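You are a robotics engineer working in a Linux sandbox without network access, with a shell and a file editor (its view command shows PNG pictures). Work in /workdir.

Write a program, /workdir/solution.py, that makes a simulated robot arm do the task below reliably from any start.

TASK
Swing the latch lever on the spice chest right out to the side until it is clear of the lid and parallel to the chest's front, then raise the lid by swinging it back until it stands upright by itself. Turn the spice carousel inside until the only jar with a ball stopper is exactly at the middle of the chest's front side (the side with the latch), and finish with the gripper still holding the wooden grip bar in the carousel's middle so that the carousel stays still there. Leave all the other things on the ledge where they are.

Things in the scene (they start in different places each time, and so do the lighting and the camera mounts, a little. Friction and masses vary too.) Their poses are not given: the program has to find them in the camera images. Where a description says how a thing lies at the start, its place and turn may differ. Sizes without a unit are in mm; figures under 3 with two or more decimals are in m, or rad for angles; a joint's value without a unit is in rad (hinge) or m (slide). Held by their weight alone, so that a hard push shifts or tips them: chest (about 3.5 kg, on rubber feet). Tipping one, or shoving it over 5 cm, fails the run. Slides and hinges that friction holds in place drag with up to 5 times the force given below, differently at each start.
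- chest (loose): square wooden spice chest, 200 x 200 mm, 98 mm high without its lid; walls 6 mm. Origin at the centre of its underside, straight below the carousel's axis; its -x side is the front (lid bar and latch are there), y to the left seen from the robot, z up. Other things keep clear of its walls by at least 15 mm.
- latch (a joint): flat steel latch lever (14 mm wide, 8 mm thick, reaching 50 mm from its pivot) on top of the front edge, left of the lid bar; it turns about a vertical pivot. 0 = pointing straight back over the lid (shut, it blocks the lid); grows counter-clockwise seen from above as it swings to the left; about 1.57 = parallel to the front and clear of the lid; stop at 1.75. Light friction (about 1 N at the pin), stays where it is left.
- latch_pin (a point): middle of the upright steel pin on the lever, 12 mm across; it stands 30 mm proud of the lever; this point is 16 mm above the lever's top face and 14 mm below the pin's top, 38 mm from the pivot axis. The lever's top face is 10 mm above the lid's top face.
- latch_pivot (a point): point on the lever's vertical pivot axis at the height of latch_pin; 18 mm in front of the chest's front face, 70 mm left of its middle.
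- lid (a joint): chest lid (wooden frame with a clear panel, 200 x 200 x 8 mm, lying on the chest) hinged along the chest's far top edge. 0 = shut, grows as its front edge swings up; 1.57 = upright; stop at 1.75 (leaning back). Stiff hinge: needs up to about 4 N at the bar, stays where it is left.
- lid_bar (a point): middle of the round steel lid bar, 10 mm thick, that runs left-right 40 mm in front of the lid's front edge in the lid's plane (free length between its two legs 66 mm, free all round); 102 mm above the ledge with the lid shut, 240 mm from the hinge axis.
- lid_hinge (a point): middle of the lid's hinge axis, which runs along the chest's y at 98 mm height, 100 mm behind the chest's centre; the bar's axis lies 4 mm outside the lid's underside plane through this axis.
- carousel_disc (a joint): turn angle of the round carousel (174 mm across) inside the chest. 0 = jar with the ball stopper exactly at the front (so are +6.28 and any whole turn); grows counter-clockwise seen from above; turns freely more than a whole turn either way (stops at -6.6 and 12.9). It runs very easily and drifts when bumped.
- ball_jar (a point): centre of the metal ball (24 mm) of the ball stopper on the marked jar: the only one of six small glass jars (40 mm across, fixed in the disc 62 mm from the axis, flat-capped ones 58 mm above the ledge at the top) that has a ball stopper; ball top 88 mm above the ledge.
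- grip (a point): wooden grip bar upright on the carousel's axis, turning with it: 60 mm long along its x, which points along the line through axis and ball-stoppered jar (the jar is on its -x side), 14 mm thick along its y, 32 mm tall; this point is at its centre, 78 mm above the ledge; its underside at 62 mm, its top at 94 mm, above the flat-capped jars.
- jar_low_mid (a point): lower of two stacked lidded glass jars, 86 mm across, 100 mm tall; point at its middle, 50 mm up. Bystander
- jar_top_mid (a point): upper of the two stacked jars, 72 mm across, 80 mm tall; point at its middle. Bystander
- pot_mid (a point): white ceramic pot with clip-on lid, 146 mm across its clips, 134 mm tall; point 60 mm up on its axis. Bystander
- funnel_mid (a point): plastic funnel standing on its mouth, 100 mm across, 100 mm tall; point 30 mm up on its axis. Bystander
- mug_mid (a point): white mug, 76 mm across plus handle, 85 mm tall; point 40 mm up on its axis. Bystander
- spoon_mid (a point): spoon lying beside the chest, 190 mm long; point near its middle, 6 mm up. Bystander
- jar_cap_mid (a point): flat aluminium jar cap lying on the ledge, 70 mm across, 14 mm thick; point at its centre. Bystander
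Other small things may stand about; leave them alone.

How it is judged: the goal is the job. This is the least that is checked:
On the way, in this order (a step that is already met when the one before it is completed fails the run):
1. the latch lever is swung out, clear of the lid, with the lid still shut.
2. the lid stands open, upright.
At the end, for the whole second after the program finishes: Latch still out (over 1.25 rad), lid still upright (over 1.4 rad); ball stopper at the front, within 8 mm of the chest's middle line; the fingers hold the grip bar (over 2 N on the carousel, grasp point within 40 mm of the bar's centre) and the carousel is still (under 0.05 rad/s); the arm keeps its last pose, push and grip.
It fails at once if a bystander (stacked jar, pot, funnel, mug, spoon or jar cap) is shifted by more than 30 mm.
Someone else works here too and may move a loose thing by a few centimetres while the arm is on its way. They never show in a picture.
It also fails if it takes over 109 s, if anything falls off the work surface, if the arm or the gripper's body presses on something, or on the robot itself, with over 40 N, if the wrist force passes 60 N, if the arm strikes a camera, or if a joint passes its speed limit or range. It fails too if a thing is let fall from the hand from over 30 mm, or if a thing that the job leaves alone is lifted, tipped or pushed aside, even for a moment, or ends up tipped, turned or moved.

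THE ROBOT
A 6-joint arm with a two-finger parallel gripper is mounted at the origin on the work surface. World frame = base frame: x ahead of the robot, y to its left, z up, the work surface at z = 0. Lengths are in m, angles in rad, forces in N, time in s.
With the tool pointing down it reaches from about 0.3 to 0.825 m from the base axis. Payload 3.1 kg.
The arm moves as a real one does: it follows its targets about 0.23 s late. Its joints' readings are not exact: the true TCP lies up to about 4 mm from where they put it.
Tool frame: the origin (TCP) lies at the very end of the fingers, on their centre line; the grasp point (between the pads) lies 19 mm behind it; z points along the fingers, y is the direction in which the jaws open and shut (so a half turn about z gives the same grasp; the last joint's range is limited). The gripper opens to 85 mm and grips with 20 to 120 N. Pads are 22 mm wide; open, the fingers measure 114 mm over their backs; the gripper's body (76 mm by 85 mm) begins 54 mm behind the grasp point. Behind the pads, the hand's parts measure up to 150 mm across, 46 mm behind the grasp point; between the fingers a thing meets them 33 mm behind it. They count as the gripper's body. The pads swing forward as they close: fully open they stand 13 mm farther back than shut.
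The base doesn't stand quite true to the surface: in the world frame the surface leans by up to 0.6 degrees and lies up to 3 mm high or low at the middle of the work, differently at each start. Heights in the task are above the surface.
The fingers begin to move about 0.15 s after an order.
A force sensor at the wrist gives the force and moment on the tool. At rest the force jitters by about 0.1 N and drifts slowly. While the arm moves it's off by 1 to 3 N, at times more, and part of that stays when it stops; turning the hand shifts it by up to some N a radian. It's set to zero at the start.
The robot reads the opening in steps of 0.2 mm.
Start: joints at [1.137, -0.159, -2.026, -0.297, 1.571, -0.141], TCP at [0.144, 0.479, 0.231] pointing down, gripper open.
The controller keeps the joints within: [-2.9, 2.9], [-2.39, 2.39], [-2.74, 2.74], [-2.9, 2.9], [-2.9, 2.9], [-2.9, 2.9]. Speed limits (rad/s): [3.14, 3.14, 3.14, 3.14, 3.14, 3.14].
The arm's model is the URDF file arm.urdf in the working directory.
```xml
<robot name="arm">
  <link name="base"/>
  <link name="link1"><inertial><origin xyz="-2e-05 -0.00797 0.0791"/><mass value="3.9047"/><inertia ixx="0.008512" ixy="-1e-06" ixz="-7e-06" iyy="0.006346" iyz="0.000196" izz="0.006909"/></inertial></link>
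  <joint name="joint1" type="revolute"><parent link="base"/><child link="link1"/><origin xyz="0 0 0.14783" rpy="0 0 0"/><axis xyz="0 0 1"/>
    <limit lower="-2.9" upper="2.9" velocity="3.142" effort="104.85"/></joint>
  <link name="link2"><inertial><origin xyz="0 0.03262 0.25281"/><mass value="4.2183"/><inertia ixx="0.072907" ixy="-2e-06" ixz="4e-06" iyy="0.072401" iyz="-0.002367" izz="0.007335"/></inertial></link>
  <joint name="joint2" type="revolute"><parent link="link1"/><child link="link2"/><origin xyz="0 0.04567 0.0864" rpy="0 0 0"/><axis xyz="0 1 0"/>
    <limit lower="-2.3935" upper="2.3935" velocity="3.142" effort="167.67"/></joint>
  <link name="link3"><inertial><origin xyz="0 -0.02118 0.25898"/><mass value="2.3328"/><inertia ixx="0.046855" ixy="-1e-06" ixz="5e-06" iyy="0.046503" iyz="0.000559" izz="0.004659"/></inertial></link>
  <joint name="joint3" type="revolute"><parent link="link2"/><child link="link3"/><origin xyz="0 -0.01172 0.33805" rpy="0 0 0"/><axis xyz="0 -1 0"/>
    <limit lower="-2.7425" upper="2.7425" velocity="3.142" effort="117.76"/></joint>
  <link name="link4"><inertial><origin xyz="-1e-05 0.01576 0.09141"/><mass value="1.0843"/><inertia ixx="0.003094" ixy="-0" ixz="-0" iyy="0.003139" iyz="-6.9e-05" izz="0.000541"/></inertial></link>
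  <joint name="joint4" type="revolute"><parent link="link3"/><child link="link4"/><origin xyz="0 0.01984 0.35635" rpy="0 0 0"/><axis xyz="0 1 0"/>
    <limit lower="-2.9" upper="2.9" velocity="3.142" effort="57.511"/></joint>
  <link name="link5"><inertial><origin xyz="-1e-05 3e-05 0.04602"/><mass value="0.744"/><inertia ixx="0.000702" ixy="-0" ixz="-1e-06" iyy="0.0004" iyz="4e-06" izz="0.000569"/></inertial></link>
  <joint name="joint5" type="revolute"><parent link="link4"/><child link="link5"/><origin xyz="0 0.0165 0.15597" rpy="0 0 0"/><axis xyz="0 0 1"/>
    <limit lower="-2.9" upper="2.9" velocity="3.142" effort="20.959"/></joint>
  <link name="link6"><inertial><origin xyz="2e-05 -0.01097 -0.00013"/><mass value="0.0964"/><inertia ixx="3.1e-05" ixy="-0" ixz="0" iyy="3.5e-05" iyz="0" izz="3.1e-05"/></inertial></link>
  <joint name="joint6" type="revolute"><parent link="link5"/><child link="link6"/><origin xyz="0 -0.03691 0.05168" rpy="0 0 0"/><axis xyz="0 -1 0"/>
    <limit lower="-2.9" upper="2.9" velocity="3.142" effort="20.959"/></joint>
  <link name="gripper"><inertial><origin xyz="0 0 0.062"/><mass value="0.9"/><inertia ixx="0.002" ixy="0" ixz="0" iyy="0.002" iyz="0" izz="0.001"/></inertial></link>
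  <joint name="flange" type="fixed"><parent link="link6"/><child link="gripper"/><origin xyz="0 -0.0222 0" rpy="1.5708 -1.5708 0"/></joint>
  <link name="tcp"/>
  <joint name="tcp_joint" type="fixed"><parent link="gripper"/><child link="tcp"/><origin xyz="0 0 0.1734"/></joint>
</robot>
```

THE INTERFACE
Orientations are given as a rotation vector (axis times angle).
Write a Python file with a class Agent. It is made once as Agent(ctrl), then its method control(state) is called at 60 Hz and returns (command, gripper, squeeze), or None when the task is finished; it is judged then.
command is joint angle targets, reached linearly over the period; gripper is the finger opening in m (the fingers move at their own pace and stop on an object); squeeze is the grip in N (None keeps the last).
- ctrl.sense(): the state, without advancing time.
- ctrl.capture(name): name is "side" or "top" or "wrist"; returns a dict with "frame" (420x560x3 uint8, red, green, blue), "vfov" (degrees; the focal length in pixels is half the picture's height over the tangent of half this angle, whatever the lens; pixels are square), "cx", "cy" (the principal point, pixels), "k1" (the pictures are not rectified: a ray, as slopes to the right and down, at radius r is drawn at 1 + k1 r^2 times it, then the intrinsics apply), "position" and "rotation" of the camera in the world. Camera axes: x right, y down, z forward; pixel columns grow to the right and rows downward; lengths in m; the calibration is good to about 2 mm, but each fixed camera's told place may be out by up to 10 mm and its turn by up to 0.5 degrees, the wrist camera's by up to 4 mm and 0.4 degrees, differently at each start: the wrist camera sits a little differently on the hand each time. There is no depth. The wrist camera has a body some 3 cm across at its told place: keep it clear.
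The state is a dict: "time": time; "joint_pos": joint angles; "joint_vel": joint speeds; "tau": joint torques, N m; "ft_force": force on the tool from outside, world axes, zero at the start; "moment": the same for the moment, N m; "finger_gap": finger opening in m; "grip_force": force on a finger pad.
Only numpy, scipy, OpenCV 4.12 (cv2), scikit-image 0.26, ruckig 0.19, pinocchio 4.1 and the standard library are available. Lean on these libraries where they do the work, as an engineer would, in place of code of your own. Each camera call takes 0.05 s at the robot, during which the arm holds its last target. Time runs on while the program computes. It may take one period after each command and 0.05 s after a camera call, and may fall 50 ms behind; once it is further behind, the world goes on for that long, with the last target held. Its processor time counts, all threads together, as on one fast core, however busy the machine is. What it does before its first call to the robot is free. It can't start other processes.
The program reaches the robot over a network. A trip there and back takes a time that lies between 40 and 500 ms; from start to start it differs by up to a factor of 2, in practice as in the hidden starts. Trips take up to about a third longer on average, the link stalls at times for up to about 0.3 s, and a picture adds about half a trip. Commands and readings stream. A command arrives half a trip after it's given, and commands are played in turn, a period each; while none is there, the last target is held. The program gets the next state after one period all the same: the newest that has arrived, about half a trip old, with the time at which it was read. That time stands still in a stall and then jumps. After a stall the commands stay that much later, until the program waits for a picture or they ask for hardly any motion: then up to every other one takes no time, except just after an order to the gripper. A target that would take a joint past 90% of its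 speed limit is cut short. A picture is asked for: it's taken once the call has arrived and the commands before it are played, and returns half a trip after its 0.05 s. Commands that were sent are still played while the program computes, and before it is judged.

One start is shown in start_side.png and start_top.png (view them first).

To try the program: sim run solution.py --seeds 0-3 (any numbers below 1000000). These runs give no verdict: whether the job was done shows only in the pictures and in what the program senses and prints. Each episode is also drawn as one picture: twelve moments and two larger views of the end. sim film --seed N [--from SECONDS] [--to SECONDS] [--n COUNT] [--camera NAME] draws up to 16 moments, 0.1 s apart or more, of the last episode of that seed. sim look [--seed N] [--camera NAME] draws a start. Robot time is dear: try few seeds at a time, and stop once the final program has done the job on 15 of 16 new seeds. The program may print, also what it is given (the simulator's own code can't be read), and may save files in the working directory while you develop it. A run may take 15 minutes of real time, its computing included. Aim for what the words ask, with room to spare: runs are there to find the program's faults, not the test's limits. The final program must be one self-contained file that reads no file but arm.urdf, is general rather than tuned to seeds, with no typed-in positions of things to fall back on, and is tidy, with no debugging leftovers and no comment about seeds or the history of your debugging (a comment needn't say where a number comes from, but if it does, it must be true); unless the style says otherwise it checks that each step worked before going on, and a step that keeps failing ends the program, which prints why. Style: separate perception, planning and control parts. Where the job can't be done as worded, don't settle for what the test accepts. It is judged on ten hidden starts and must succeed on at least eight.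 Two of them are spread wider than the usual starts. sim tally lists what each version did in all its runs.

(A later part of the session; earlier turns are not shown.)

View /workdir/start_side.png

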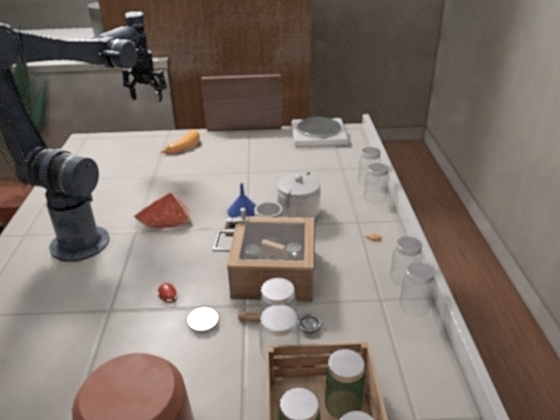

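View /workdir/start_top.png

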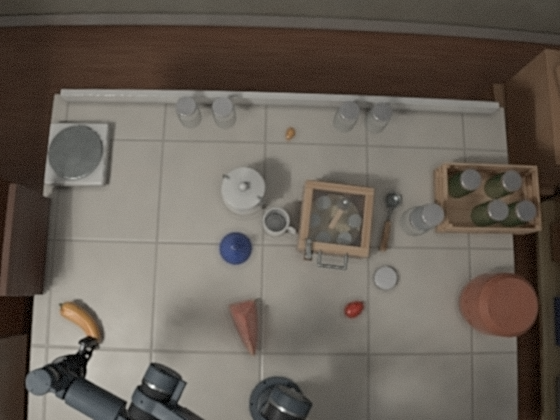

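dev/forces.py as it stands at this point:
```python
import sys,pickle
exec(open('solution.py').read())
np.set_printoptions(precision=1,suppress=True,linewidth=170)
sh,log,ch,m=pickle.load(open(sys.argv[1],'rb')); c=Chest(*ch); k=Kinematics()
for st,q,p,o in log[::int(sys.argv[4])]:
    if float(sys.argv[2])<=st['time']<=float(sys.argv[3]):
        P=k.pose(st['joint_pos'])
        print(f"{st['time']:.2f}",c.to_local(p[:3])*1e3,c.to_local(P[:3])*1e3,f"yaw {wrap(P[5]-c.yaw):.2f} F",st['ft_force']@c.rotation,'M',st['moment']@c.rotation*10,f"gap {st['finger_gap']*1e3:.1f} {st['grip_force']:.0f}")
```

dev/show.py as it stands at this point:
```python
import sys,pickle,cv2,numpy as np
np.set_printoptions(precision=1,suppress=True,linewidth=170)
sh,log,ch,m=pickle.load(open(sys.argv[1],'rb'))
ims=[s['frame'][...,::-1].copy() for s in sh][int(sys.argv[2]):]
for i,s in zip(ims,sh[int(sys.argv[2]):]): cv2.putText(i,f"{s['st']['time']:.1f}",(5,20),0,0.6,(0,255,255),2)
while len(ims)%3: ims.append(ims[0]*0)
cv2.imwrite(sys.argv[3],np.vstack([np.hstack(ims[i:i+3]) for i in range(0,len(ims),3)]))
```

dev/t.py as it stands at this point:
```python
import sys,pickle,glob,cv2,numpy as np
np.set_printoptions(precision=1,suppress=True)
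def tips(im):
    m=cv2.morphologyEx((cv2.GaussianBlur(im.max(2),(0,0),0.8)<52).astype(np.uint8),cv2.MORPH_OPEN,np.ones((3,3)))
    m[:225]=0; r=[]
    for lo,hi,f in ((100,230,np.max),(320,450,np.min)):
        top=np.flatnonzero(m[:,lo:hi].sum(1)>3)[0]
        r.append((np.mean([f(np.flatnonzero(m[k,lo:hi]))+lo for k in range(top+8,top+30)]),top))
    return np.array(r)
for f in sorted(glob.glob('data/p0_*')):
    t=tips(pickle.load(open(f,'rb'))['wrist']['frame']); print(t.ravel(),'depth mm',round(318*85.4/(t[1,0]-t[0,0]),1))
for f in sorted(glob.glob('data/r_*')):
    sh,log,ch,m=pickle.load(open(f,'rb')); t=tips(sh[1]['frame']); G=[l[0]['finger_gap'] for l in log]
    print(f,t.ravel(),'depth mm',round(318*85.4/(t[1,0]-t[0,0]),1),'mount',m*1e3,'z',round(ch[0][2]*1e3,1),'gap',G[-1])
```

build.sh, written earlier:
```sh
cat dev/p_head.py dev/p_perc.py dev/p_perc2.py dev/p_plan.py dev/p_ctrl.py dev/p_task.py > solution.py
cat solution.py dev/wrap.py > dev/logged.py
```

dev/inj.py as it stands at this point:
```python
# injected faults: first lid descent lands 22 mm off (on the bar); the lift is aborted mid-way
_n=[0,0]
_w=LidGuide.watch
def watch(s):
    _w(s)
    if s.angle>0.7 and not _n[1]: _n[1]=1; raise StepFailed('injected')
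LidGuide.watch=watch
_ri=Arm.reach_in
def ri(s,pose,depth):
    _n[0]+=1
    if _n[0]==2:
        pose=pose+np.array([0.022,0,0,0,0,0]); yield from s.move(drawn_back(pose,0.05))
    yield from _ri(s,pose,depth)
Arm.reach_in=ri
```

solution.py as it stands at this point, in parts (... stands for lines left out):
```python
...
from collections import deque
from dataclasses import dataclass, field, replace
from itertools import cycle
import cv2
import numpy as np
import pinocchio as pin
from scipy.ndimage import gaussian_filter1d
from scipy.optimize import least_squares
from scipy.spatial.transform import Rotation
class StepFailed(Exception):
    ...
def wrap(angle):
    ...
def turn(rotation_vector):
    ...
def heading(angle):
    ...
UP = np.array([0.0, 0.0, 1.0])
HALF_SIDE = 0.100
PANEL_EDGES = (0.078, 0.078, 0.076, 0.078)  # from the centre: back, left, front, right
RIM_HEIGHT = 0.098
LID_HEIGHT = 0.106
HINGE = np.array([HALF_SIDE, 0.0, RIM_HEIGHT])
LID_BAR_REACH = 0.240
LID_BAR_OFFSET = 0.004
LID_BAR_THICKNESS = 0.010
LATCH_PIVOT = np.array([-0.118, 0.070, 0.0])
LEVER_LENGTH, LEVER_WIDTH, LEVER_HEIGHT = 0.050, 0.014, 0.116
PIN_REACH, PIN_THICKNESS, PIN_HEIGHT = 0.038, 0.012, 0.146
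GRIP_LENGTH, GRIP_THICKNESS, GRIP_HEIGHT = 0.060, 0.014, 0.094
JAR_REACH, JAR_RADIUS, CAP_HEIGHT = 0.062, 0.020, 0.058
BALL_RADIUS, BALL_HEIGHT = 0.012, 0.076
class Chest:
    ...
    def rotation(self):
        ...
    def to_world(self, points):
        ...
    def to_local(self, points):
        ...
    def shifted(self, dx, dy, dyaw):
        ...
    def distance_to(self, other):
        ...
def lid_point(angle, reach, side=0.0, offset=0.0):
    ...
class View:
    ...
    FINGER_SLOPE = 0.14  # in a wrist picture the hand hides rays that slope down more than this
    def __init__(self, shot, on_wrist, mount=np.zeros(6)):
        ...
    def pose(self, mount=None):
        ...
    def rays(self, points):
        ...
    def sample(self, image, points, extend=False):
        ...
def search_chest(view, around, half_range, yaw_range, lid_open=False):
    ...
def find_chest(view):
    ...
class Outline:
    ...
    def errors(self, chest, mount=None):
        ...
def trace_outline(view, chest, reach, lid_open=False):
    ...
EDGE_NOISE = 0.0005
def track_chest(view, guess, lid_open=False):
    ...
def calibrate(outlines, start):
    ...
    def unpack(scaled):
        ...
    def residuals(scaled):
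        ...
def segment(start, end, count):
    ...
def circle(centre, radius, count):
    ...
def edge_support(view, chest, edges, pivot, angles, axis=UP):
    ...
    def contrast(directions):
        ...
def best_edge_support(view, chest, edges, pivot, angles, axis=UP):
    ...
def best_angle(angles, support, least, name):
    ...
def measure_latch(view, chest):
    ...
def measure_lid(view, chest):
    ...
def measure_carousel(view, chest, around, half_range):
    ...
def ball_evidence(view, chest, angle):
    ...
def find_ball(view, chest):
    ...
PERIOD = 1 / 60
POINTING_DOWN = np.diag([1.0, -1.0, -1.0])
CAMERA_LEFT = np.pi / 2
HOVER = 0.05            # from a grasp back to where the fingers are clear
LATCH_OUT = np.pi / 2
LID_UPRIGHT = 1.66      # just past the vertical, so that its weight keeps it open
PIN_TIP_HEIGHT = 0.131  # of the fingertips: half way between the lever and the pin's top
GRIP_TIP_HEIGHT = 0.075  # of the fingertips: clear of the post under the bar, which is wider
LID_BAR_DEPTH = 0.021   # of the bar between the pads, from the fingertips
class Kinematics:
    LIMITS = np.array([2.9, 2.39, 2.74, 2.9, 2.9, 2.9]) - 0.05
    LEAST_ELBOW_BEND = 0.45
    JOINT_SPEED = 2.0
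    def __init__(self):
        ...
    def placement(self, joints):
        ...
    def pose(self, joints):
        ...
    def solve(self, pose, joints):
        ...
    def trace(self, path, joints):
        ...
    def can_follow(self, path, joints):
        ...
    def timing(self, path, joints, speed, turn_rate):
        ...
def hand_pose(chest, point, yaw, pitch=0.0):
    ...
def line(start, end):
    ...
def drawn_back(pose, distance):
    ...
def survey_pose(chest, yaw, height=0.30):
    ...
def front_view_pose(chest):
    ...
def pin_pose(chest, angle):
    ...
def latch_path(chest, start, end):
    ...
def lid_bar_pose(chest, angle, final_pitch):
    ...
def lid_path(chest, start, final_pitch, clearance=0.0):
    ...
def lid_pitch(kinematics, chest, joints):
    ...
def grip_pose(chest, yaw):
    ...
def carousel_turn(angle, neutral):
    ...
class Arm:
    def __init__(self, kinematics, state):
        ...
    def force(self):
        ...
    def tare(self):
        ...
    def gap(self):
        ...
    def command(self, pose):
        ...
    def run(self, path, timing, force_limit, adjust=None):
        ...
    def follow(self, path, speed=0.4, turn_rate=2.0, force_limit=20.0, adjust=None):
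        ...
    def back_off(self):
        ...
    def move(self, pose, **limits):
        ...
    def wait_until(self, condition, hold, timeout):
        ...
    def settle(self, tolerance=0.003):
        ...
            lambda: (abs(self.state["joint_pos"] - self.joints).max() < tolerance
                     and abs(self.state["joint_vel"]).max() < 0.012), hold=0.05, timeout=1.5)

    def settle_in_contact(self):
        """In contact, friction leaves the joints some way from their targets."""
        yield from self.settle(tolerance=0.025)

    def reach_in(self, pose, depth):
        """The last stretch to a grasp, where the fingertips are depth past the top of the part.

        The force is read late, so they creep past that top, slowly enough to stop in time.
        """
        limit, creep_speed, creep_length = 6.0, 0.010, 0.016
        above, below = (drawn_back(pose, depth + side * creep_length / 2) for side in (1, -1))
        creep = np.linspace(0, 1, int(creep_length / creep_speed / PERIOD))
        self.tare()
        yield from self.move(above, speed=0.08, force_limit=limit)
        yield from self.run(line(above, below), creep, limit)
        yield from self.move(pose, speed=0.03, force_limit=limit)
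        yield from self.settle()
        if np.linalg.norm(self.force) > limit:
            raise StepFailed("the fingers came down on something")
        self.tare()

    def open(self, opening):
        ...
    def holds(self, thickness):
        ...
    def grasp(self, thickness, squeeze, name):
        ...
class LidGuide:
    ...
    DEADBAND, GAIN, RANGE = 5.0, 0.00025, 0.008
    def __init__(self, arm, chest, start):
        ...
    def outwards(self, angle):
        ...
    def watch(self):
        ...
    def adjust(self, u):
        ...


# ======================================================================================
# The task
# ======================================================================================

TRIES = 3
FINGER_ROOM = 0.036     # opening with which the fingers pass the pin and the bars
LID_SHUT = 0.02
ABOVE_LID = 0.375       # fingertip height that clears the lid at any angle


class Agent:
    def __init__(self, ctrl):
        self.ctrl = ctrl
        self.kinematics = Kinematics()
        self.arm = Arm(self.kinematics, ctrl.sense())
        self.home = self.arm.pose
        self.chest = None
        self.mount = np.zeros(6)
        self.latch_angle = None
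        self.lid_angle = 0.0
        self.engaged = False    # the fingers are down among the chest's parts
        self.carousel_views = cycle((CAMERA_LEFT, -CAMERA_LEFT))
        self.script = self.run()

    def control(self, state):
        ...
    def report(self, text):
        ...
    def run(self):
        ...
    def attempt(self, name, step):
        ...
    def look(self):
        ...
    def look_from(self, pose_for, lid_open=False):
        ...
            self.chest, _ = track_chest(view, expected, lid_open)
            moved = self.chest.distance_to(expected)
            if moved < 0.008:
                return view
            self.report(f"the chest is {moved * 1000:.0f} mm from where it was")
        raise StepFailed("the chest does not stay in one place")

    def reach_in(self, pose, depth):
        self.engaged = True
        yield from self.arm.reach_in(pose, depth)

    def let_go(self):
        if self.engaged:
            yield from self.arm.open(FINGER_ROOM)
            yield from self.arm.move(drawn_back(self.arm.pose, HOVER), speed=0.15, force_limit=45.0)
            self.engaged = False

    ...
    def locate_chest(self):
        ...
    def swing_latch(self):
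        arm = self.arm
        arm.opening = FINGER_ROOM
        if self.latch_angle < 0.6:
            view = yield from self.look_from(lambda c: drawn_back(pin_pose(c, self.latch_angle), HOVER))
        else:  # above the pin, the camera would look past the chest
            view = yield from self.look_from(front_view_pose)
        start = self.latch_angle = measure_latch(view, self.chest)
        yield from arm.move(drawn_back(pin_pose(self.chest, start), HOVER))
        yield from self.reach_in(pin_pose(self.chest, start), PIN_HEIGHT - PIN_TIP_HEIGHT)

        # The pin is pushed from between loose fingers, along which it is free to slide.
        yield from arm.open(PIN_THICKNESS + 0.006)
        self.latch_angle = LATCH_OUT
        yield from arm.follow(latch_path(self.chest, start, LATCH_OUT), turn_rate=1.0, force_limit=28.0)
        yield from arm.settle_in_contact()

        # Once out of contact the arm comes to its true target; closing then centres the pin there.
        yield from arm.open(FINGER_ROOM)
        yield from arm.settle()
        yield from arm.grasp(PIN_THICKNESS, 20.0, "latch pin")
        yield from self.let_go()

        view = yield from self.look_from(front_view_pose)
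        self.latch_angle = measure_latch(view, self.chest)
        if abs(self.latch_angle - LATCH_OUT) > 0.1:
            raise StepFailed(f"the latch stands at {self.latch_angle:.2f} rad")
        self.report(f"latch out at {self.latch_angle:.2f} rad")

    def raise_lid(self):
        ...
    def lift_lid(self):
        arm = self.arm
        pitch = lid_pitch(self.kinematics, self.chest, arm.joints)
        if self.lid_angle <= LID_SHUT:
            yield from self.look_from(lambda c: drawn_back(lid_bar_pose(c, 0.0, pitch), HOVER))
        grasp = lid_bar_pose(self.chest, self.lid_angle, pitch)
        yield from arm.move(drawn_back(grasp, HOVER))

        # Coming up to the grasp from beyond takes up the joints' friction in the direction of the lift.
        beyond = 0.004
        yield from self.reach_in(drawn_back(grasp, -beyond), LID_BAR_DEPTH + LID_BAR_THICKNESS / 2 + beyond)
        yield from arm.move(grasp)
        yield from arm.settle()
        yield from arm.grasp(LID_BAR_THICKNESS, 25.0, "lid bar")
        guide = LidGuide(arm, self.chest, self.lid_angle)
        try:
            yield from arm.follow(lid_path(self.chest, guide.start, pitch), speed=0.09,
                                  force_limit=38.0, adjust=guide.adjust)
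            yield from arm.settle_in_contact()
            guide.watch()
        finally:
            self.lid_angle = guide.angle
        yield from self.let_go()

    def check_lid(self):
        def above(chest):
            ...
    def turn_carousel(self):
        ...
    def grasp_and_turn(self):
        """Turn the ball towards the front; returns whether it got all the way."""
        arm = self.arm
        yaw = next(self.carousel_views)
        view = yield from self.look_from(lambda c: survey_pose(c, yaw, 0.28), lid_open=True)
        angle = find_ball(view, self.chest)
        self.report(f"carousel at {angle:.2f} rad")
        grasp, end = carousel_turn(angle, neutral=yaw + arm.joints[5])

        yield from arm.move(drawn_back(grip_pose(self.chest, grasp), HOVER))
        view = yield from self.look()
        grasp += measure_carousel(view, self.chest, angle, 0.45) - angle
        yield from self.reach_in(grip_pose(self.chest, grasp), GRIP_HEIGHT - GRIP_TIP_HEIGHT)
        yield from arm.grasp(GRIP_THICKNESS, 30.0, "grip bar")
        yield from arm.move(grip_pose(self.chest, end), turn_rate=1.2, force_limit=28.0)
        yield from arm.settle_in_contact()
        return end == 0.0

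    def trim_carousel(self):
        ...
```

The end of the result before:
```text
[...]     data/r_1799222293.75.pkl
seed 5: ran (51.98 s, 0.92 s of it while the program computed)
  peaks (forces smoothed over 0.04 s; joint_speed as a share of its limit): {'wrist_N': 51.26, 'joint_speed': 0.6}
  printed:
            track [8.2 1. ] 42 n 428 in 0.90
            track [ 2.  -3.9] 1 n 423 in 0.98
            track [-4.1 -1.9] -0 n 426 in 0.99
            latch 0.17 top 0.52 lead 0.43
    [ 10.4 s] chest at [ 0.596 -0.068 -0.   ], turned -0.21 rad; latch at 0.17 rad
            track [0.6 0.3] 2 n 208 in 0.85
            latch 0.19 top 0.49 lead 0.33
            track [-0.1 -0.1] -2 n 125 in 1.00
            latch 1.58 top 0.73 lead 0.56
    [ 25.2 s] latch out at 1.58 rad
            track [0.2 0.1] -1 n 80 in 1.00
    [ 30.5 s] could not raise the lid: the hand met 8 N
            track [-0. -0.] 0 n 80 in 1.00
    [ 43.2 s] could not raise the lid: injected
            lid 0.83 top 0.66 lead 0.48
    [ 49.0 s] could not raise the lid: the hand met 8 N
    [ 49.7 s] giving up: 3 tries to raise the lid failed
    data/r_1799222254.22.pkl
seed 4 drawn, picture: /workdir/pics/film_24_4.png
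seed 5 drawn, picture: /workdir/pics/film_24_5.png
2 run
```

```bash
cd /workdir; python3 - <<'E'
def sub(f,a,b):
    s=open(f).read(); assert a in s,(f,a); open(f,'w').write(s.replace(a,b))
P='dev/p_task.py'
sub(P,"FINGER_ROOM = 0.036     # opening with which the fingers pass the pin and the bars\n","FINGER_ROOM = 0.036     # opening with which the fingers pass the pin and the grip bar\nLID_FINGER_ROOM = 0.026 # less, so that the rear finger also passes the lid's edge\n")
sub(P,"        self.engaged = False    # the fingers are down among the chest's parts\n","        self.engaged = False    # the fingers are down among the chest's parts\n        self.room = FINGER_ROOM # the opening with which they went there\n")
sub(P,'''    def reach_in(self, pose, depth):
        self.engaged = True
''','''    def reach_in(self, pose, depth, room=FINGER_ROOM):
        if self.arm.opening != room:
            yield from self.arm.open(room)
        self.engaged, self.room = True, room
''')
sub(P,'''            yield from self.arm.open(FINGER_ROOM)
            yield from self.arm.move(drawn''','''            yield from self.arm.open(self.room)
            yield from self.arm.move(drawn''')
sub(P,'''        beyond = 0.004
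        yield from self.reach_in(drawn_back(grasp, -beyond), LID_BAR_DEPTH + LID_BAR_THICKNESS / 2 + beyond)
''','''        # A lid that is part way up leaves no room for that.
        beyond = 0.004 if self.lid_angle <= LID_SHUT else 0.0
        depth = LID_BAR_DEPTH + LID_BAR_THICKNESS / 2 + beyond
        yield from self.reach_in(drawn_back(grasp, -beyond), depth, LID_FINGER_ROOM)
''')
sub(P,"        pitch = lid_pitch(","        arm.opening = LID_FINGER_ROOM\n        pitch = lid_pitch(")
sub(P,"        yaw = next(self.carousel_views)","        arm.opening = FINGER_ROOM\n        yaw = next(self.carousel_views)")
sub(P,"        if self.arm.opening != room:\n            yield from self.arm.open(room)\n","        yield from self.arm.open(room)\n")
sub(P,"LID_FINGER_ROOM = 0.026 #","LID_FINGER_ROOM = 0.026  #"); sub(P,"FINGER_ROOM = 0.036     #","FINGER_ROOM = 0.036      #"); sub(P,"ABOVE_LID = 0.375       #","ABOVE_LID = 0.375        #")
sub(P,"= FINGER_ROOM # the","= FINGER_ROOM  # the"); sub(P,"self.engaged = False    #","self.engaged = False     #")
E
sh dev/build.sh; cat dev/logged.py dev/inj.py | sed 's/if _n\[0\]==2:/if False:/' > dev/faults.py; sim run dev/faults.py --seeds 5 | grep -v '^         '; cat solution.py; awk 'length>105' solution.py
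```

```text
seed 5: ran (75.77 s, 2.49 s of it while the program computed)
  peaks (forces smoothed over 0.04 s; joint_speed as a share of its limit): {'wrist_N': 17.05, 'joint_speed': 0.62}
  printed:
    [ 10.4 s] chest at [ 0.596 -0.068 -0.   ], turned -0.21 rad; latch at 0.17 rad
    [ 25.2 s] latch out at 1.57 rad
    [ 37.7 s] could not raise the lid: injected
    [ 43.5 s] could not raise the lid: the hand met 8 N
    [ 59.5 s] lid upright at 1.66 rad
    [ 62.2 s] carousel at -1.08 rad
    [ 73.5 s] done: carousel held at -0.01 rad
    data/r_1799222400.58.pkl
seed 5 drawn, picture: /workdir/pics/film_25_5.png
1 run
"""Unlatch the spice chest, raise its lid and turn the ball-stoppered jar to the front.

Parts, in order: the chest's model, perception, planning, control, and the task that joins them.
Lengths are in m, angles in rad, forces in N, times in s.
"""
from collections import deque
from dataclasses import dataclass, field, replace
from itertools import cycle

import cv2
import numpy as np
import pinocchio as pin
from scipy.ndimage import gaussian_filter1d
from scipy.optimize import least_squares
from scipy.spatial.transform import Rotation


class StepFailed(Exception):
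    """A step did not work; the message says why."""


def wrap(angle):
    return (angle + np.pi) % (2 * np.pi) - np.pi


def turn(rotation_vector):
    return pin.exp3(np.array(rotation_vector, dtype=float))


def heading(angle):
    """Horizontal unit vector(s) at the given angle(s) from the x axis."""
    return np.stack([np.cos(angle), np.sin(angle), np.zeros_like(angle)], axis=-1)


# ======================================================================================
# Model of the chest, in its own frame: x towards the hinge, y to the left, z up
# ======================================================================================

UP = np.array([0.0, 0.0, 1.0])
HALF_SIDE = 0.100
PANEL_EDGES = (0.078, 0.078, 0.076, 0.078)  # from the centre: back, left, front, right
RIM_HEIGHT = 0.098
LID_HEIGHT = 0.106
HINGE = np.array([HALF_SIDE, 0.0, RIM_HEIGHT])
LID_BAR_REACH = 0.240
LID_BAR_OFFSET = 0.004
LID_BAR_THICKNESS = 0.010
LATCH_PIVOT = np.array([-0.118, 0.070, 0.0])
LEVER_LENGTH, LEVER_WIDTH, LEVER_HEIGHT = 0.050, 0.014, 0.116
PIN_REACH, PIN_THICKNESS, PIN_HEIGHT = 0.038, 0.012, 0.146
GRIP_LENGTH, GRIP_THICKNESS, GRIP_HEIGHT = 0.060, 0.014, 0.094
JAR_REACH, JAR_RADIUS, CAP_HEIGHT = 0.062, 0.020, 0.058
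BALL_RADIUS, BALL_HEIGHT = 0.012, 0.076


@dataclass(frozen=True)
class Chest:
    """The chest's pose in the world; lean is its small tilt about the world's x and y."""
    position: np.ndarray
    yaw: float
    lean: np.ndarray = field(default_factory=lambda: np.zeros(2))

    @property
    def rotation(self):
        return turn([*self.lean, 0.0]) @ turn(self.yaw * UP)

    def to_world(self, points):
        return np.asarray(points) @ self.rotation.T + self.position

    def to_local(self, points):
        return (np.asarray(points) - self.position) @ self.rotation

    def shifted(self, dx, dy, dyaw):
        return replace(self, position=self.to_world([dx, dy, 0.0]), yaw=self.yaw + dyaw)

    def distance_to(self, other):
        """The most that a point of the chest's outline differs between the two poses."""
        return (np.linalg.norm(self.position - other.position)
                + np.sqrt(2) * HALF_SIDE * abs(self.yaw - other.yaw))


def lid_point(angle, reach, side=0.0, offset=0.0):
    """Point of the lid: reach from the hinge, side to the left, offset outside its underside."""
    return HINGE + np.stack(np.broadcast_arrays(
        -reach * np.cos(angle) + offset * np.sin(angle), side,
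        reach * np.sin(angle) + offset * np.cos(angle)), axis=-1)


# ======================================================================================
# Perception
# ======================================================================================

class View:
    """One picture with its camera. mount is a correction (shift, turn) in the camera's axes."""

    FINGER_SLOPE = 0.14  # in a wrist picture the hand hides rays that slope down more than this

    def __init__(self, shot, on_wrist, mount=np.zeros(6)):
        self.rgb = shot["frame"].astype(np.float32)
        self.warmth = self.rgb[..., 0] - self.rgb[..., 2]
        self.woodiness = self.warmth / (self.rgb.sum(axis=-1) + 30)
        self.focal = self.rgb.shape[0] / 2 / np.tan(np.radians(shot["vfov"]) / 2)
        self.centre = np.array([shot["cx"], shot["cy"]])
        self.k1 = shot["k1"]
        self.told_position = np.array(shot["position"])
        self.told_rotation = Rotation.from_rotvec(np.array(shot["rotation"])).as_matrix()
        self.max_slope = self.FINGER_SLOPE if on_wrist else 1.0
        self.mount = mount

    def pose(self, mount=None):
        mount = self.mount if mount is None else mount
        return (self.told_position + self.told_rotation @ mount[:3],
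                self.told_rotation @ turn(mount[3:]))

    def rays(self, points):
        """World points as rays (slope right, slope down, 1) in the camera's axes."""
        position, rotation = self.pose()
        local = (points - position) @ rotation
        return local / np.maximum(local[..., 2:], 1e-3)

    def sample(self, image, points, extend=False):
        """The image's values at an array (rows, columns, 3) of world points.

        Where a point is not seen the value is NaN or, with extend, that at the nearest border.
        """
        slopes = np.clip(self.rays(points)[..., :2], -1.2, 1.2)
        hidden = slopes[..., 1] > self.max_slope
        slopes[hidden, 1] = self.max_slope
        radius2 = (slopes ** 2).sum(axis=-1, keepdims=True)
        pixels = (slopes * (1 + self.k1 * radius2) * self.focal + self.centre).astype(np.float32)
        if not extend:
            pixels[hidden] = -10
        return cv2.remap(image, pixels[..., 0], pixels[..., 1], cv2.INTER_LINEAR,
                         borderMode=cv2.BORDER_REPLICATE if extend else cv2.BORDER_CONSTANT,
                         borderValue=(np.nan,) * 3)


def search_chest(view, around, half_range, yaw_range, lid_open=False):
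    """Match the chest's square of wood over a region; returns the pose and the match's contrast."""
    cell, margin = 0.004, 42
    count = int(half_range / cell) + margin
    axis = np.arange(-count, count + 1) * cell
    x, y = np.meshgrid(axis, axis, indexing="ij")
    plane = around.to_world(np.stack([x, y, np.full_like(x, LID_HEIGHT)], axis=-1))
    wood = view.sample(view.woodiness, plane, extend=True)
    wood = np.clip(wood - np.percentile(view.woodiness[::4, ::4], 35), 0, 0.1).astype(np.float32)
    window = slice(count - margin, count + margin + 1)
    x, y = x[window, window], y[window, window]
    best = (-np.inf, around)
    for yaw in np.arange(-yaw_range, yaw_range + 1e-6, 0.05):
        along, across = x * np.cos(yaw) + y * np.sin(yaw), y * np.cos(yaw) - x * np.sin(yaw)
        ring = np.maximum(abs(along), abs(across))
        bands = ([(0.084, 0.100, 1.0), (0.104, 0.120, -1.0)] if lid_open else
                 [(0.082, 0.100, 1.0), (0.104, 0.120, -0.6), (0.060, 0.076, -0.4)])
        kernel = np.zeros(ring.shape, np.float32)
        for inner, outer, weight in bands:
            band = (ring > inner) & (ring < outer)
            if lid_open:
                band &= along < 0.08
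            kernel += weight * band / band.sum()
        scores = cv2.matchTemplate(wood, kernel, cv2.TM_CCORR)
        i, j = np.unravel_index(scores.argmax(), scores.shape)
        if scores[i, j] > best[0]:
            best = (scores[i, j], around.shifted(axis[i + margin], axis[j + margin], yaw))
    return best[1], float(best[0])


def find_chest(view):
    """A rough pose of the shut chest anywhere in the arm's reach; its front faces the robot."""
    middle_of_reach = Chest(np.array([0.55, 0.0, 0.0]), 0.0)
    chest, contrast = search_chest(view, middle_of_reach, 0.45, 0.75)
    if contrast < 0.02:
        raise StepFailed("there is no chest in the top picture")
    return chest


@dataclass
class Outline:
    """Points seen on the straight edges of the chest's wood, each with the edge it lies on."""
    view: View
    rays: np.ndarray
    normals: np.ndarray
    distances: np.ndarray
    heights: np.ndarray

    def errors(self, chest, mount=None):
        """How far each point lies from its edge, were the chest and the camera's mount so."""
        position, rotation = self.view.pose(mount)
        origin = chest.to_local(position)
        directions = self.rays @ rotation.T @ chest.rotation
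        points = origin + directions * ((self.heights - origin[2]) / directions[:, 2])[:, None]
        return (points * self.normals).sum(axis=1) - self.distances


def trace_outline(view, chest, reach, lid_open=False):
    """Find the wood's edges within reach of where this pose of the chest puts them."""
    step = 0.0004
    across = np.arange(-reach - 0.003, reach + 0.003, step)
    camera = chest.to_local(view.pose()[0])
    found = []
    for side in range(1 if lid_open else 0, 4):
        normal, tangent = heading(side * np.pi / 2), heading((side + 1) * np.pi / 2)
        edges = [] if lid_open else [(PANEL_EDGES[side], LID_HEIGHT - 0.001, 1.0)]
        if camera @ normal < HALF_SIDE:  # from outside, the wall below blends into this edge
            edges.append((HALF_SIDE, RIM_HEIGHT if lid_open else LID_HEIGHT, -1.0))
        for distance, height, sign in edges:
            along = np.arange(0.008 - distance, distance - 0.008, 0.003)
            line = along[:, None] * tangent + distance * normal + height * UP
            strip = view.sample(view.warmth, chest.to_world(line[:, None] + across[:, None] * normal))
            rise = sign * gaussian_filter1d(strip, 2.0, axis=1, order=1, mode="nearest")
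            rise = rise[:, 5:-5]
            rows = np.flatnonzero(np.isfinite(rise).all(axis=1))
            peaks = rise[rows].argmax(axis=1)
            good = (peaks > 0) & (peaks < rise.shape[1] - 1) & (rise[rows, peaks] > 1.0)
            rows, peaks = rows[good], peaks[good]
            before, at, after = (rise[rows, peaks + k] for k in (-1, 0, 1))
            offsets = across[peaks + 5] + step * 0.5 * (after - before) / (2 * at - before - after + 1e-9)
            rays = view.rays(chest.to_world(line[rows] + offsets[:, None] * normal))
            found.append(np.column_stack([rays, np.tile([*normal, distance, height], (len(rows), 1))]))
    found = np.vstack(found) if found else np.zeros((0, 8))
    return Outline(view, found[:, :3], found[:, 3:6], found[:, 6], found[:, 7])


EDGE_NOISE = 0.0005


def track_chest(view, guess, lid_open=False):
    """The chest's place and turn in one wrist picture, near a guess whose height and lean are kept."""
    chest, _ = search_chest(view, guess, 0.07, 0.3, lid_open)
    for reach in (0.009, 0.004):
        outline = trace_outline(view, chest, reach, lid_open)
        if min(abs(outline.normals[:, :2]).sum(axis=0)) < 15:
            raise StepFailed("too little of the chest's outline is in the wrist picture")
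        start = chest
        fit = least_squares(lambda p: outline.errors(start.shifted(*p)) / EDGE_NOISE, np.zeros(3),
                            x_scale=[1e-3, 1e-3, 1e-2], loss="soft_l1")
        chest = start.shifted(*fit.x)
    return chest, outline


def calibrate(outlines, start):
    """Fit the chest's whole pose and the camera's mount to outlines seen at different hand turns."""
    # Expected size of each unknown: the chest's shift, yaw and lean, the mount's shift and turn.
    spread = np.array([0.05, 0.05, 0.004, 0.2, 0.008, 0.008] + [0.0025] * 3 + [0.004] * 3)

    def unpack(scaled):
        p = scaled * spread
        return Chest(start.position + p[:3], start.yaw + p[3], p[4:6]), p[6:]

    def residuals(scaled):
        errors = np.concatenate([outline.errors(*unpack(scaled)) for outline in outlines])
        robust = np.sign(errors) * np.sqrt(np.log1p((errors / (2 * EDGE_NOISE)) ** 2))
        return np.concatenate([0.5 * robust, scaled])

    chest, mount = unpack(least_squares(residuals, np.zeros(12), max_nfev=40).x)
    agreement = min(np.mean(abs(o.errors(chest, mount)) < 3 * EDGE_NOISE) for o in outlines)
    if agreement < 0.7 or abs(mount[:3]).max() > 0.007:
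        raise StepFailed("the wrist pictures disagree on where the chest is")
    return chest, mount


def segment(start, end, count):
    """Points along a level edge, and their normals."""
    start, end = np.array(start), np.array(end)
    normal = np.cross(end - start, UP)
    return np.linspace(start, end, count), np.tile(normal / np.linalg.norm(normal), (count, 1))


def circle(centre, radius, count):
    """Points around a level circle, and their normals."""
    normals = heading(np.arange(count) * 2 * np.pi / count)
    return np.array(centre) + radius * normals, normals


def edge_support(view, chest, edges, pivot, angles, axis=UP):
    """For each angle of a part about its axis, how well the picture shows its edges (0 to 1).

    The edges are level, and given from the pivot with the part at angle zero.
    """
    points, normals = (np.vstack(part) for part in zip(*edges))
    rotations = Rotation.from_rotvec(np.outer(angles, axis)).as_matrix().transpose(0, 2, 1)
    places = pivot + points @ rotations

    def contrast(directions):
        ahead, behind = (view.sample(view.rgb, chest.to_world(places + step * directions @ rotations))
                         for step in (0.0009, -0.0009))
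        return np.linalg.norm(ahead - behind, axis=-1)

    strength = np.tanh((contrast(normals) - contrast(np.cross(normals, UP))) / 20)
    seen = np.isfinite(strength).sum(axis=1)
    return np.nansum(strength, axis=1) / np.maximum(seen, 0.4 * len(points))


def best_edge_support(view, chest, edges, pivot, angles, axis=UP):
    """The same, allowing the pivot to be a little away from where the chest's pose puts it."""
    play = (-0.0015, 0.0, 0.0015)
    return max((edge_support(view, chest, edges, pivot + np.array([dx, dy, 0.0]), angles, axis)
                for dx in play for dy in play), key=np.max)


def best_angle(angles, support, least, name):
    """The best supported angle, provided it has the least support asked for and a clear lead."""
    support = gaussian_filter1d(support, 1.5, mode="nearest")
    best = support.argmax()
    distance = abs(angles - angles[best])
    rivals = (distance > 0.2) & (distance < 2.5)  # half a turn away, the carousel looks much the same
    if support[best] < least or support[best] < support[rivals].max() + 0.08:
        raise StepFailed(f"the {name} cannot be made out in the wrist picture")
    return float(angles[best])


def measure_latch(view, chest):
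    x, y = LEVER_LENGTH, LEVER_WIDTH / 2
    edges = [segment([0.012, side, LEVER_HEIGHT], [x, side, LEVER_HEIGHT], 20) for side in (-y, y)]
    edges.append(segment([x, -y, LEVER_HEIGHT], [x, y, LEVER_HEIGHT], 6))
    edges.append(circle([PIN_REACH, 0.0, PIN_HEIGHT], PIN_THICKNESS / 2, 24))
< truncated lines 330-560 >
...p.array(self.state["ft_force"])

    @property
    def gap(self):
        return self.state["finger_gap"]

    def command(self, pose):
        self.joints = self.kinematics.solve(pose, self.joints)
        self.pose = pose

    def run(self, path, timing, force_limit, adjust=None):
        """Run along a path; adjust(u) may shift it. Backs off and fails if the force grows too large."""
        for u in timing:
            push = np.linalg.norm(self.force)
            if push > force_limit:
                yield from self.back_off()
                raise StepFailed(f"the hand met {push:.0f} N")
            pose = path(u)
            if adjust:
                pose[:3] += adjust(u)
            self.command(pose)
            self.recent.append(pose)
            yield

    def follow(self, path, speed=0.4, turn_rate=2.0, force_limit=20.0, adjust=None):
        timing = self.kinematics.timing(path, self.joints, speed, turn_rate)
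        yield from self.run(path, timing, force_limit, adjust)

    def back_off(self):
        """Retrace the commands that ran ahead of the readings."""
        while self.recent:
            self.command(self.recent.pop())
            yield

    def move(self, pose, **limits):
        yield from self.follow(line(self.pose, pose), **limits)

    def wait_until(self, condition, hold, timeout):
        """Wait for a condition to hold for some time; returns whether it did."""
        start = since = self.state["time"]
        while self.state["time"] - start < timeout:
            yield
            if not condition():
                since = self.state["time"]
            elif self.state["time"] - since >= hold:
                return True
        return False

    def settle(self, tolerance=0.003):
        self.recent.clear()
        yield from self.wait_until(
            lambda: (abs(self.state["joint_pos"] - self.joints).max() < tolerance
                     and abs(self.state["joint_vel"]).max() < 0.012), hold=0.05, timeout=1.5)

    def settle_in_contact(self):
        """In contact, friction leaves the joints some way from their targets."""
        yield from self.settle(tolerance=0.025)

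    def reach_in(self, pose, depth):
        """The last stretch to a grasp, where the fingertips are depth past the top of the part.

        The force is read late, so they creep past that top, slowly enough to stop in time.
        """
        limit, creep_speed, creep_length = 6.0, 0.010, 0.016
        above, below = (drawn_back(pose, depth + side * creep_length / 2) for side in (1, -1))
        creep = np.linspace(0, 1, int(creep_length / creep_speed / PERIOD))
        self.tare()
        yield from self.move(above, speed=0.08, force_limit=limit)
        yield from self.run(line(above, below), creep, limit)
        yield from self.move(pose, speed=0.03, force_limit=limit)
        yield from self.settle()
        if np.linalg.norm(self.force) > limit:
            raise StepFailed("the fingers came down on something")
        self.tare()

    def open(self, opening):
        self.opening = opening
        if not (yield from self.wait_until(lambda: abs(self.gap - opening) < 0.002, 0.05, 3.0)):
            raise StepFailed("the fingers did not open as ordered")

    def holds(self, thickness):
        return abs(self.gap - thickness) < 0.003 and self.state["grip_force"] > 5.0

    def grasp(self, thickness, squeeze, name):
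        self.opening, self.squeeze = 0.0, squeeze
        if not (yield from self.wait_until(lambda: self.holds(thickness), 0.2, 2.5)):
            raise StepFailed(f"the fingers closed to {self.gap * 1000:.0f} mm, not on the {name}")


class LidGuide:
    """Watches the held lid bar, and gives way along the lid so that the chest is not dragged."""

    DEADBAND, GAIN, RANGE = 5.0, 0.00025, 0.008

    def __init__(self, arm, chest, start):
        self.arm, self.chest, self.start = arm, chest, start
        self.angle = start
        self.shift = 0.0

    def outwards(self, angle):
        return self.chest.rotation @ (lid_point(angle, 1.0) - HINGE)

    def watch(self):
        """Update the lid's angle from where the hand holds the bar."""
        if self.arm.gap < LID_BAR_THICKNESS / 2:
            raise StepFailed("the lid bar slipped out of the fingers")
        tcp = self.arm.kinematics.placement(np.array(self.arm.state["joint_pos"]))
        x, _, z = self.chest.to_local(tcp.act(-LID_BAR_DEPTH * UP)) - HINGE
        self.angle = max(0.0, np.arctan2(z, -x) - LID_BAR_OFFSET / LID_BAR_REACH)

    def adjust(self, u):
        self.watch()
        pull = self.arm.force @ self.outwards(self.angle)
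        excess = pull - np.clip(pull, -self.DEADBAND, self.DEADBAND)
        self.shift = np.clip(self.shift + self.GAIN * excess * PERIOD, -self.RANGE, self.RANGE)
        return self.shift * self.outwards(self.start + u * (LID_UPRIGHT - self.start))


# ======================================================================================
# The task
# ======================================================================================

TRIES = 3
FINGER_ROOM = 0.036      # opening with which the fingers pass the pin and the grip bar
LID_FINGER_ROOM = 0.026  # less, so that the rear finger also passes the lid's edge
LID_SHUT = 0.02
ABOVE_LID = 0.375        # fingertip height that clears the lid at any angle


class Agent:
    def __init__(self, ctrl):
        self.ctrl = ctrl
        self.kinematics = Kinematics()
        self.arm = Arm(self.kinematics, ctrl.sense())
        self.home = self.arm.pose
        self.chest = None
        self.mount = np.zeros(6)
        self.latch_angle = None
        self.lid_angle = 0.0
        self.engaged = False     # the fingers are down among the chest's parts
        self.room = FINGER_ROOM  # the opening with which they went there
        self.carousel_views = cycle((CAMERA_LEFT, -CAMERA_LEFT))
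        self.script = self.run()

    def control(self, state):
        self.arm.state = state
        try:
            next(self.script)
        except StopIteration:
            return None
        except StepFailed as failure:
            self.report(f"giving up: {failure}")
            return None
        return self.arm.joints, self.arm.opening, self.arm.squeeze

    def report(self, text):
        print(f"[{self.arm.state['time']:5.1f} s] {text}")

    def run(self):
        yield from self.attempt("locate the chest", self.locate_chest)
        yield from self.attempt("swing the latch out", self.swing_latch)
        yield from self.attempt("raise the lid", self.raise_lid)
        yield from self.attempt("turn the carousel", self.turn_carousel)

    def attempt(self, name, step):
        for _ in range(TRIES):
            try:
                yield from step()
                return
            except StepFailed as failure:
                self.report(f"could not {name}: {failure}")
            yield from self.let_go()
        raise StepFailed(f"{TRIES} tries to {name} failed")

    # ---- shared moves ----

    def look(self):
        yield from self.arm.settle(0.025 if self.engaged else 0.003)
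        if not self.engaged:
            self.arm.tare()
        return View(self.ctrl.capture("wrist"), on_wrist=True, mount=self.mount)

    def look_from(self, pose_for, lid_open=False):
        """Go to a pose relative to the chest and look; follow the chest if it has been moved."""
        for _ in range(TRIES):
            yield from self.arm.move(pose_for(self.chest))
            view = yield from self.look()
            expected = self.chest
            self.chest, _ = track_chest(view, expected, lid_open)
            moved = self.chest.distance_to(expected)
            if moved < 0.008:
                return view
            self.report(f"the chest is {moved * 1000:.0f} mm from where it was")
        raise StepFailed("the chest does not stay in one place")

    def reach_in(self, pose, depth, room=FINGER_ROOM):
        yield from self.arm.open(room)
        self.engaged, self.room = True, room
        yield from self.arm.reach_in(pose, depth)

    def let_go(self):
        if self.engaged:
            yield from self.arm.open(self.room)
            yield from self.arm.move(drawn_back(self.arm.pose, HOVER), speed=0.15, force_limit=45.0)
            self.engaged = False

    # ---- steps ----

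    def locate_chest(self):
        yield from self.arm.move(self.home)
        yield from self.arm.settle()
        chest = find_chest(View(self.ctrl.capture("top"), on_wrist=False))
        outlines = []
        for yaw in (CAMERA_LEFT, 0.0, -CAMERA_LEFT):
            yield from self.arm.move(survey_pose(chest, yaw))
            view = yield from self.look()
            chest, outline = track_chest(view, chest)
            outlines.append(outline)
        self.chest, view.mount = calibrate(outlines, chest)
        self.latch_angle = measure_latch(view, self.chest)
        self.mount = view.mount
        self.report(f"chest at {np.round(self.chest.position, 3)}, turned {self.chest.yaw:.2f} rad; "
                    f"latch at {self.latch_angle:.2f} rad")

    def swing_latch(self):
        arm = self.arm
        arm.opening = FINGER_ROOM
        if self.latch_angle < 0.6:
            view = yield from self.look_from(lambda c: drawn_back(pin_pose(c, self.latch_angle), HOVER))
        else:  # above the pin, the camera would look past the chest
            view = yield from self.look_from(front_view_pose)
        start = self.latch_angle = measure_latch(view, self.chest)
        yield from arm.move(drawn_back(pin_pose(self.chest, start), HOVER))
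        yield from self.reach_in(pin_pose(self.chest, start), PIN_HEIGHT - PIN_TIP_HEIGHT)

        # The pin is pushed from between loose fingers, along which it is free to slide.
        yield from arm.open(PIN_THICKNESS + 0.006)
        self.latch_angle = LATCH_OUT
        yield from arm.follow(latch_path(self.chest, start, LATCH_OUT), turn_rate=1.0, force_limit=28.0)
        yield from arm.settle_in_contact()

        # Once out of contact the arm comes to its true target; closing then centres the pin there.
        yield from arm.open(FINGER_ROOM)
        yield from arm.settle()
        yield from arm.grasp(PIN_THICKNESS, 20.0, "latch pin")
        yield from self.let_go()

        view = yield from self.look_from(front_view_pose)
        self.latch_angle = measure_latch(view, self.chest)
        if abs(self.latch_angle - LATCH_OUT) > 0.1:
            raise StepFailed(f"the latch stands at {self.latch_angle:.2f} rad")
        self.report(f"latch out at {self.latch_angle:.2f} rad")

    def raise_lid(self):
        if self.lid_angle > LID_SHUT:  # an earlier try left it part way up
            yield from self.check_lid()
        if self.lid_angle < np.pi / 2:
            yield from self.lift_lid()
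            yield from self.check_lid()
        if self.lid_angle < np.pi / 2:
            raise StepFailed(f"the lid stands at {self.lid_angle:.2f} rad")
        self.report(f"lid upright at {self.lid_angle:.2f} rad")

    def lift_lid(self):
        arm = self.arm
        arm.opening = LID_FINGER_ROOM
        pitch = lid_pitch(self.kinematics, self.chest, arm.joints)
        if self.lid_angle <= LID_SHUT:
            yield from self.look_from(lambda c: drawn_back(lid_bar_pose(c, 0.0, pitch), HOVER))
        grasp = lid_bar_pose(self.chest, self.lid_angle, pitch)
        yield from arm.move(drawn_back(grasp, HOVER))

        # Coming up to the grasp from beyond takes up the joints' friction in the direction of the lift.
        # A lid that is part way up leaves no room for that.
        beyond = 0.004 if self.lid_angle <= LID_SHUT else 0.0
        depth = LID_BAR_DEPTH + LID_BAR_THICKNESS / 2 + beyond
        yield from self.reach_in(drawn_back(grasp, -beyond), depth, LID_FINGER_ROOM)
        yield from arm.move(grasp)
        yield from arm.settle()
        yield from arm.grasp(LID_BAR_THICKNESS, 25.0, "lid bar")
        guide = LidGuide(arm, self.chest, self.lid_angle)
        try:
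            yield from arm.follow(lid_path(self.chest, guide.start, pitch), speed=0.09,
                                  force_limit=38.0, adjust=guide.adjust)
            yield from arm.settle_in_contact()
            guide.watch()
        finally:
            self.lid_angle = guide.angle
        yield from self.let_go()

    def check_lid(self):
        def above(chest):
            return survey_pose(chest, CAMERA_LEFT, ABOVE_LID)

        if self.lid_angle > 1.4:
            view = yield from self.look_from(above, lid_open=True)
        else:  # the lid hides the rim, by which the open chest is tracked
            yield from self.arm.move(above(self.chest))
            view = yield from self.look()
        self.lid_angle = max(0.0, measure_lid(view, self.chest))

    def turn_carousel(self):
        for _ in range(2):
            if (yield from self.grasp_and_turn()):
                yield from self.trim_carousel()
                return
            yield from self.let_go()
        raise StepFailed("the ball does not come nearer the front")

    def grasp_and_turn(self):
        """Turn the ball towards the front; returns whether it got all the way."""
        arm = self.arm
        arm.opening = FINGER_ROOM
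        yaw = next(self.carousel_views)
        view = yield from self.look_from(lambda c: survey_pose(c, yaw, 0.28), lid_open=True)
        angle = find_ball(view, self.chest)
        self.report(f"carousel at {angle:.2f} rad")
        grasp, end = carousel_turn(angle, neutral=yaw + arm.joints[5])

        yield from arm.move(drawn_back(grip_pose(self.chest, grasp), HOVER))
        view = yield from self.look()
        grasp += measure_carousel(view, self.chest, angle, 0.45) - angle
        yield from self.reach_in(grip_pose(self.chest, grasp), GRIP_HEIGHT - GRIP_TIP_HEIGHT)
        yield from arm.grasp(GRIP_THICKNESS, 30.0, "grip bar")
        yield from arm.move(grip_pose(self.chest, end), turn_rate=1.2, force_limit=28.0)
        yield from arm.settle_in_contact()
        return end == 0.0

    def trim_carousel(self):
        """Check the held carousel against the picture, and correct what is left."""
        arm = self.arm
        for _ in range(TRIES):
            view = yield from self.look()
            angle = measure_carousel(view, self.chest, 0.0, 0.45)
            if abs(angle) < 0.035:
                break
            yield from arm.move(arm.pose - [0, 0, 0, 0, 0, angle], turn_rate=0.5, force_limit=28.0)
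        else:
            raise StepFailed(f"the carousel stays at {angle:.2f} rad")
        if not (yield from arm.wait_until(lambda: arm.holds(GRIP_THICKNESS), 0.5, 1.5)):
            raise StepFailed("the grip bar is not held")
        self.report(f"done: carousel held at {angle:.2f} rad")
            offsets = across[peaks + 5] + step * 0.5 * (after - before) / (2 * at - before - after + 1e-9)
    return best_angle(angles, best_edge_support(view, chest, edges, np.zeros(3), angles), 0.4, "carousel")
```

```bash
cd /workdir; python3 dev/forces.py data/r_1799222400.58.pkl 37 50 16; python3 dev/show.py data/r_1799222400.58.pkl 7 pics/m.png; cat > dev/t.py <<'E'
import pickle
exec(open('solution.py').read())
sh,log,ch,m=pickle.load(open('data/r_1799222400.58.pkl','rb'))
for s in sh[7:9]:
    a=measure_lid(View(s,True,m),Chest(*ch)); print(a,lid_point(a,0.24,offset=0.004))
E
python3 dev/t.py
```

```text
37.18 [-74.8   0.1 244.2] [-103.6   -0.4  207.6] yaw 1.57 F [ 3.6 -0.9 -9.4] M [-0.5 -4.3  0.8] gap 8.9 24
37.42 [-57.2   0.1 260.7] [-92.6  -0.5 223.7] yaw 1.57 F [-7.5 -0.9 -1.9] M [-1.4 15.4  0.6] gap 8.9 25
37.73 [-43.    0.1 272. ] [-80.3  -0.6 239.5] yaw 1.57 F [-7.9 -0.8 -1.9] M [-1.2 15.6  0.7] gap 8.9 25
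37.98 [-43.    0.1 272. ] [-65.6  -0.7 255.1] yaw 1.57 F [-9.3 -0.6  2.5] M [-1.9 19.8  0.8] gap 8.9 25
38.25 [-43.    0.1 272. ] [-48.4  -0.7 270.6] yaw 1.57 F [-8.  -1.9  1.7] M [-2.9 17.   0.7] gap 8.9 24
38.52 [-43.    0.1 273.7] [-43.1  -0.2 273.3] yaw 1.57 F [ 0.3 -0.4 -0.2] M [-0.4 -0.1  0.1] gap 25.9 0
38.79 [-43.    0.1 305.7] [-42.9   0.1 272.3] yaw 1.57 F [-0.1 -0.5 -0.1] M [-0.4 -0.1  0.2] gap 25.9 0
39.06 [-43.    0.1 322. ] [-43.1   0.2 274.5] yaw 1.57 F [ 0.2 -0.4 -0.5] M [-0.3 -0.2  0.1] gap 25.9 0
39.33 [-34.7 -13.2 337.6] [-42.    0.1 299.6] yaw 1.57 F [-0.3 -0.5  0.3] M [-0.3  0.2 -0.1] gap 25.9 0
39.59 [-17.7 -40.3 369.5] [-42.4   0.2 318.7] yaw 1.57 F [0.3 0.1 0.1] M [-0.2  0.1  0.1] gap 25.9 0
39.82 [-14.8 -45.  375. ] [-36.6  -5.8 338.1] yaw 1.57 F [-0.5 -0.9 -0.6] M [-0.7  0.   0.1] gap 25.9 0
40.12 [-14.8 -45.  375. ] [-20.3 -31.7 369. ] yaw 1.57 F [ 0.9 -0.5  0.5] M [-0.4 -0.2  0.2] gap 25.9 0
40.38 [-14.8 -45.  375. ] [-15.7 -42.1 374.9] yaw 1.57 F [-0.1 -0.7  0.4] M [-0.5  0.2  0.1] gap 25.9 0
41.71 [-15.  -44.7 374.7] [-14.8 -45.  375. ] yaw 1.57 F [ 0.2 -0.1  0.3] M [-0.2  0.   0. ] gap 25.9 0
41.98 [-27.9 -27.9 352.1] [-14.7 -45.  375. ] yaw 1.57 F [-0.1 -0.   0.4] M [-0.4  0.1  0. ] gap 25.9 0
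42.24 [-47.   -3.2 318.9] [-16.3 -44.4 370. ] yaw 1.57 F [ 0.4 -0.5 -0.2] M [-0.4 -0.5  0.1] gap 25.9 0
42.51 [-49.5   0.1 314.2] [-31.6 -27.7 342.1] yaw 1.56 F [-0.5 -0.4  0. ] M [-0.3  0.1  0. ] gap 25.9 0
42.77 [-49.5   0.1 302.6] [-45.4  -5.  319.2] yaw 1.57 F [ 0.  -0.8 -0.4] M [-0.7  0.1  0.2] gap 25.9 0
43.04 [-49.5   0.1 314.6] [-48.8  -0.9 309.7] yaw 1.57 F [0.3 0.3 0.2] M [-0.3  0.1  0.1] gap 25.9 0
43.31 [-39.  -13.5 332.8] [-50.   -0.2 306.9] yaw 1.57 F [ 0.1 -0.7 -0.4] M [-0.3  0.   0.1] gap 25.9 0
43.54 [-25.3 -31.3 356.7] [-49.3  -0.3 314.7] yaw 1.57 F [ 0.  -0.3 -0.5] M [-0.2  0.2 -0. ] gap 25.9 0
43.84 [-25.3 -31.3 375.4] [-34.5 -16.8 344.1] yaw 1.57 F [ 1.1 -0.8  0.3] M [-0.5 -0.   0. ] gap 25.9 0
44.07 [-25.3 -31.3 405.7] [-27.2 -30.3 357.8] yaw 1.56 F [ 0.1 -0.5 -0.3] M [-0.4  0.   0.1] gap 25.9 0
44.38 [-22.5 -34.9 398.4] [-25.1 -31.9 385.7] yaw 1.57 F [ 0.2 -0.3 -0.1] M [-0.1 -0.1  0.1] gap 25.9 0
44.62 [-14.8 -44.8 375.3] [-24.9 -32.2 403.3] yaw 1.57 F [ 0.  -0.3  0.6] M [-0.3  0.1  0. ] gap 25.9 0
44.90 [-14.8 -45.  375. ] [-19.6 -33.4 392.7] yaw 1.58 F [0.3 3.1 0.4] M [ 2.5 -0.1  0.2] gap 25.9 0
45.17 [-14.8 -45.  375. ] [-15.3 -45.  377.4] yaw 1.57 F [ 0.  -0.4  0.5] M [-0.5  0.   0. ] gap 25.9 0
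45.41 [-14.8 -45.  375. ] [-14.8 -45.3 375.6] yaw 1.57 F [ 0.2 -0.2  0.2] M [-0.3  0.2  0. ] gap 25.9 0
46.77 [-21.7 -36.  362.9] [-14.8 -45.5 375. ] yaw 1.57 F [ 0.  -0.4  0.2] M [-0.4  0.1  0.2] gap 25.9 0
47.03 [-42.6  -8.9 326.6] [-15.4 -44.3 370. ] yaw 1.57 F [ 0.5 -1.1  0.1] M [-0.6 -0.4  0.1] gap 25.9 0
47.29 [-49.5   0.1 314.5] [-27.9 -31.4 347.4] yaw 1.57 F [ 0.  -0.2 -0.6] M [-0.3 -0.1  0.3] gap 25.9 0
47.54 [-49.5   0.1 302.6] [-43.2  -9.5 321.4] yaw 1.57 F [-0.1 -0.3 -0.2] M [-0.3 -0.1  0.3] gap 25.9 0
47.83 [-49.5   0.1 297.3] [-48.7  -0.  313.8] yaw 1.57 F [0.1 0.2 0.1] M [0.1 0.1 0. ] gap 25.9 0
48.09 [-49.5   0.1 294.7] [-49.6   0.1 303. ] yaw 1.57 F [ 0.3 -0.1 -0. ] M [-0.5  0.1  0. ] gap 25.9 0
48.36 [-49.5   0.1 292. ] [-49.7   0.3 298.6] yaw 1.57 F [-0.  -0.6  0.4] M [-0.5  0.2  0.1] gap 25.9 0
48.63 [-49.5   0.1 289.3] [-49.7   0.3 296. ] yaw 1.57 F [-0.4 -0.4  0.5] M [-0.4  0.3  0.1] gap 25.9 0
48.90 [-49.5   0.1 286.6] [-49.6   0.2 291.9] yaw 1.57 F [-0.1 -0.7  0.1] M [-0.5  0.1  0.2] gap 25.9 0
49.16 [-49.5   0.1 283.9] [-49.5   0.4 288.9] yaw 1.57 F [-0.  -0.2  0.3] M [-0.4  0.   0.1] gap 25.9 0
49.41 [-49.5   0.1 282.3] [-49.5   0.4 286.4] yaw 1.57 F [-0.  -0.5  0.5] M [-0.4  0.1  0.1] gap 25.9 0
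49.69 [-49.5   0.1 278.1] [-49.5   0.4 283.5] yaw 1.57 F [-0.3 -0.4  0.3] M [-0.5  0.2  0. ] gap 25.9 0
49.97 [-49.5   0.1 270.3] [-49.5   0.4 281.3] yaw 1.57 F [-0.1 -0.4  0.9] M [-0.6  0.4  0.1] gap 25.9 0
0.8849999999999995 [-0.04889382  0.          0.28627275]
0.8849999999999995 [-0.04889382  0.          0.28627275]
```

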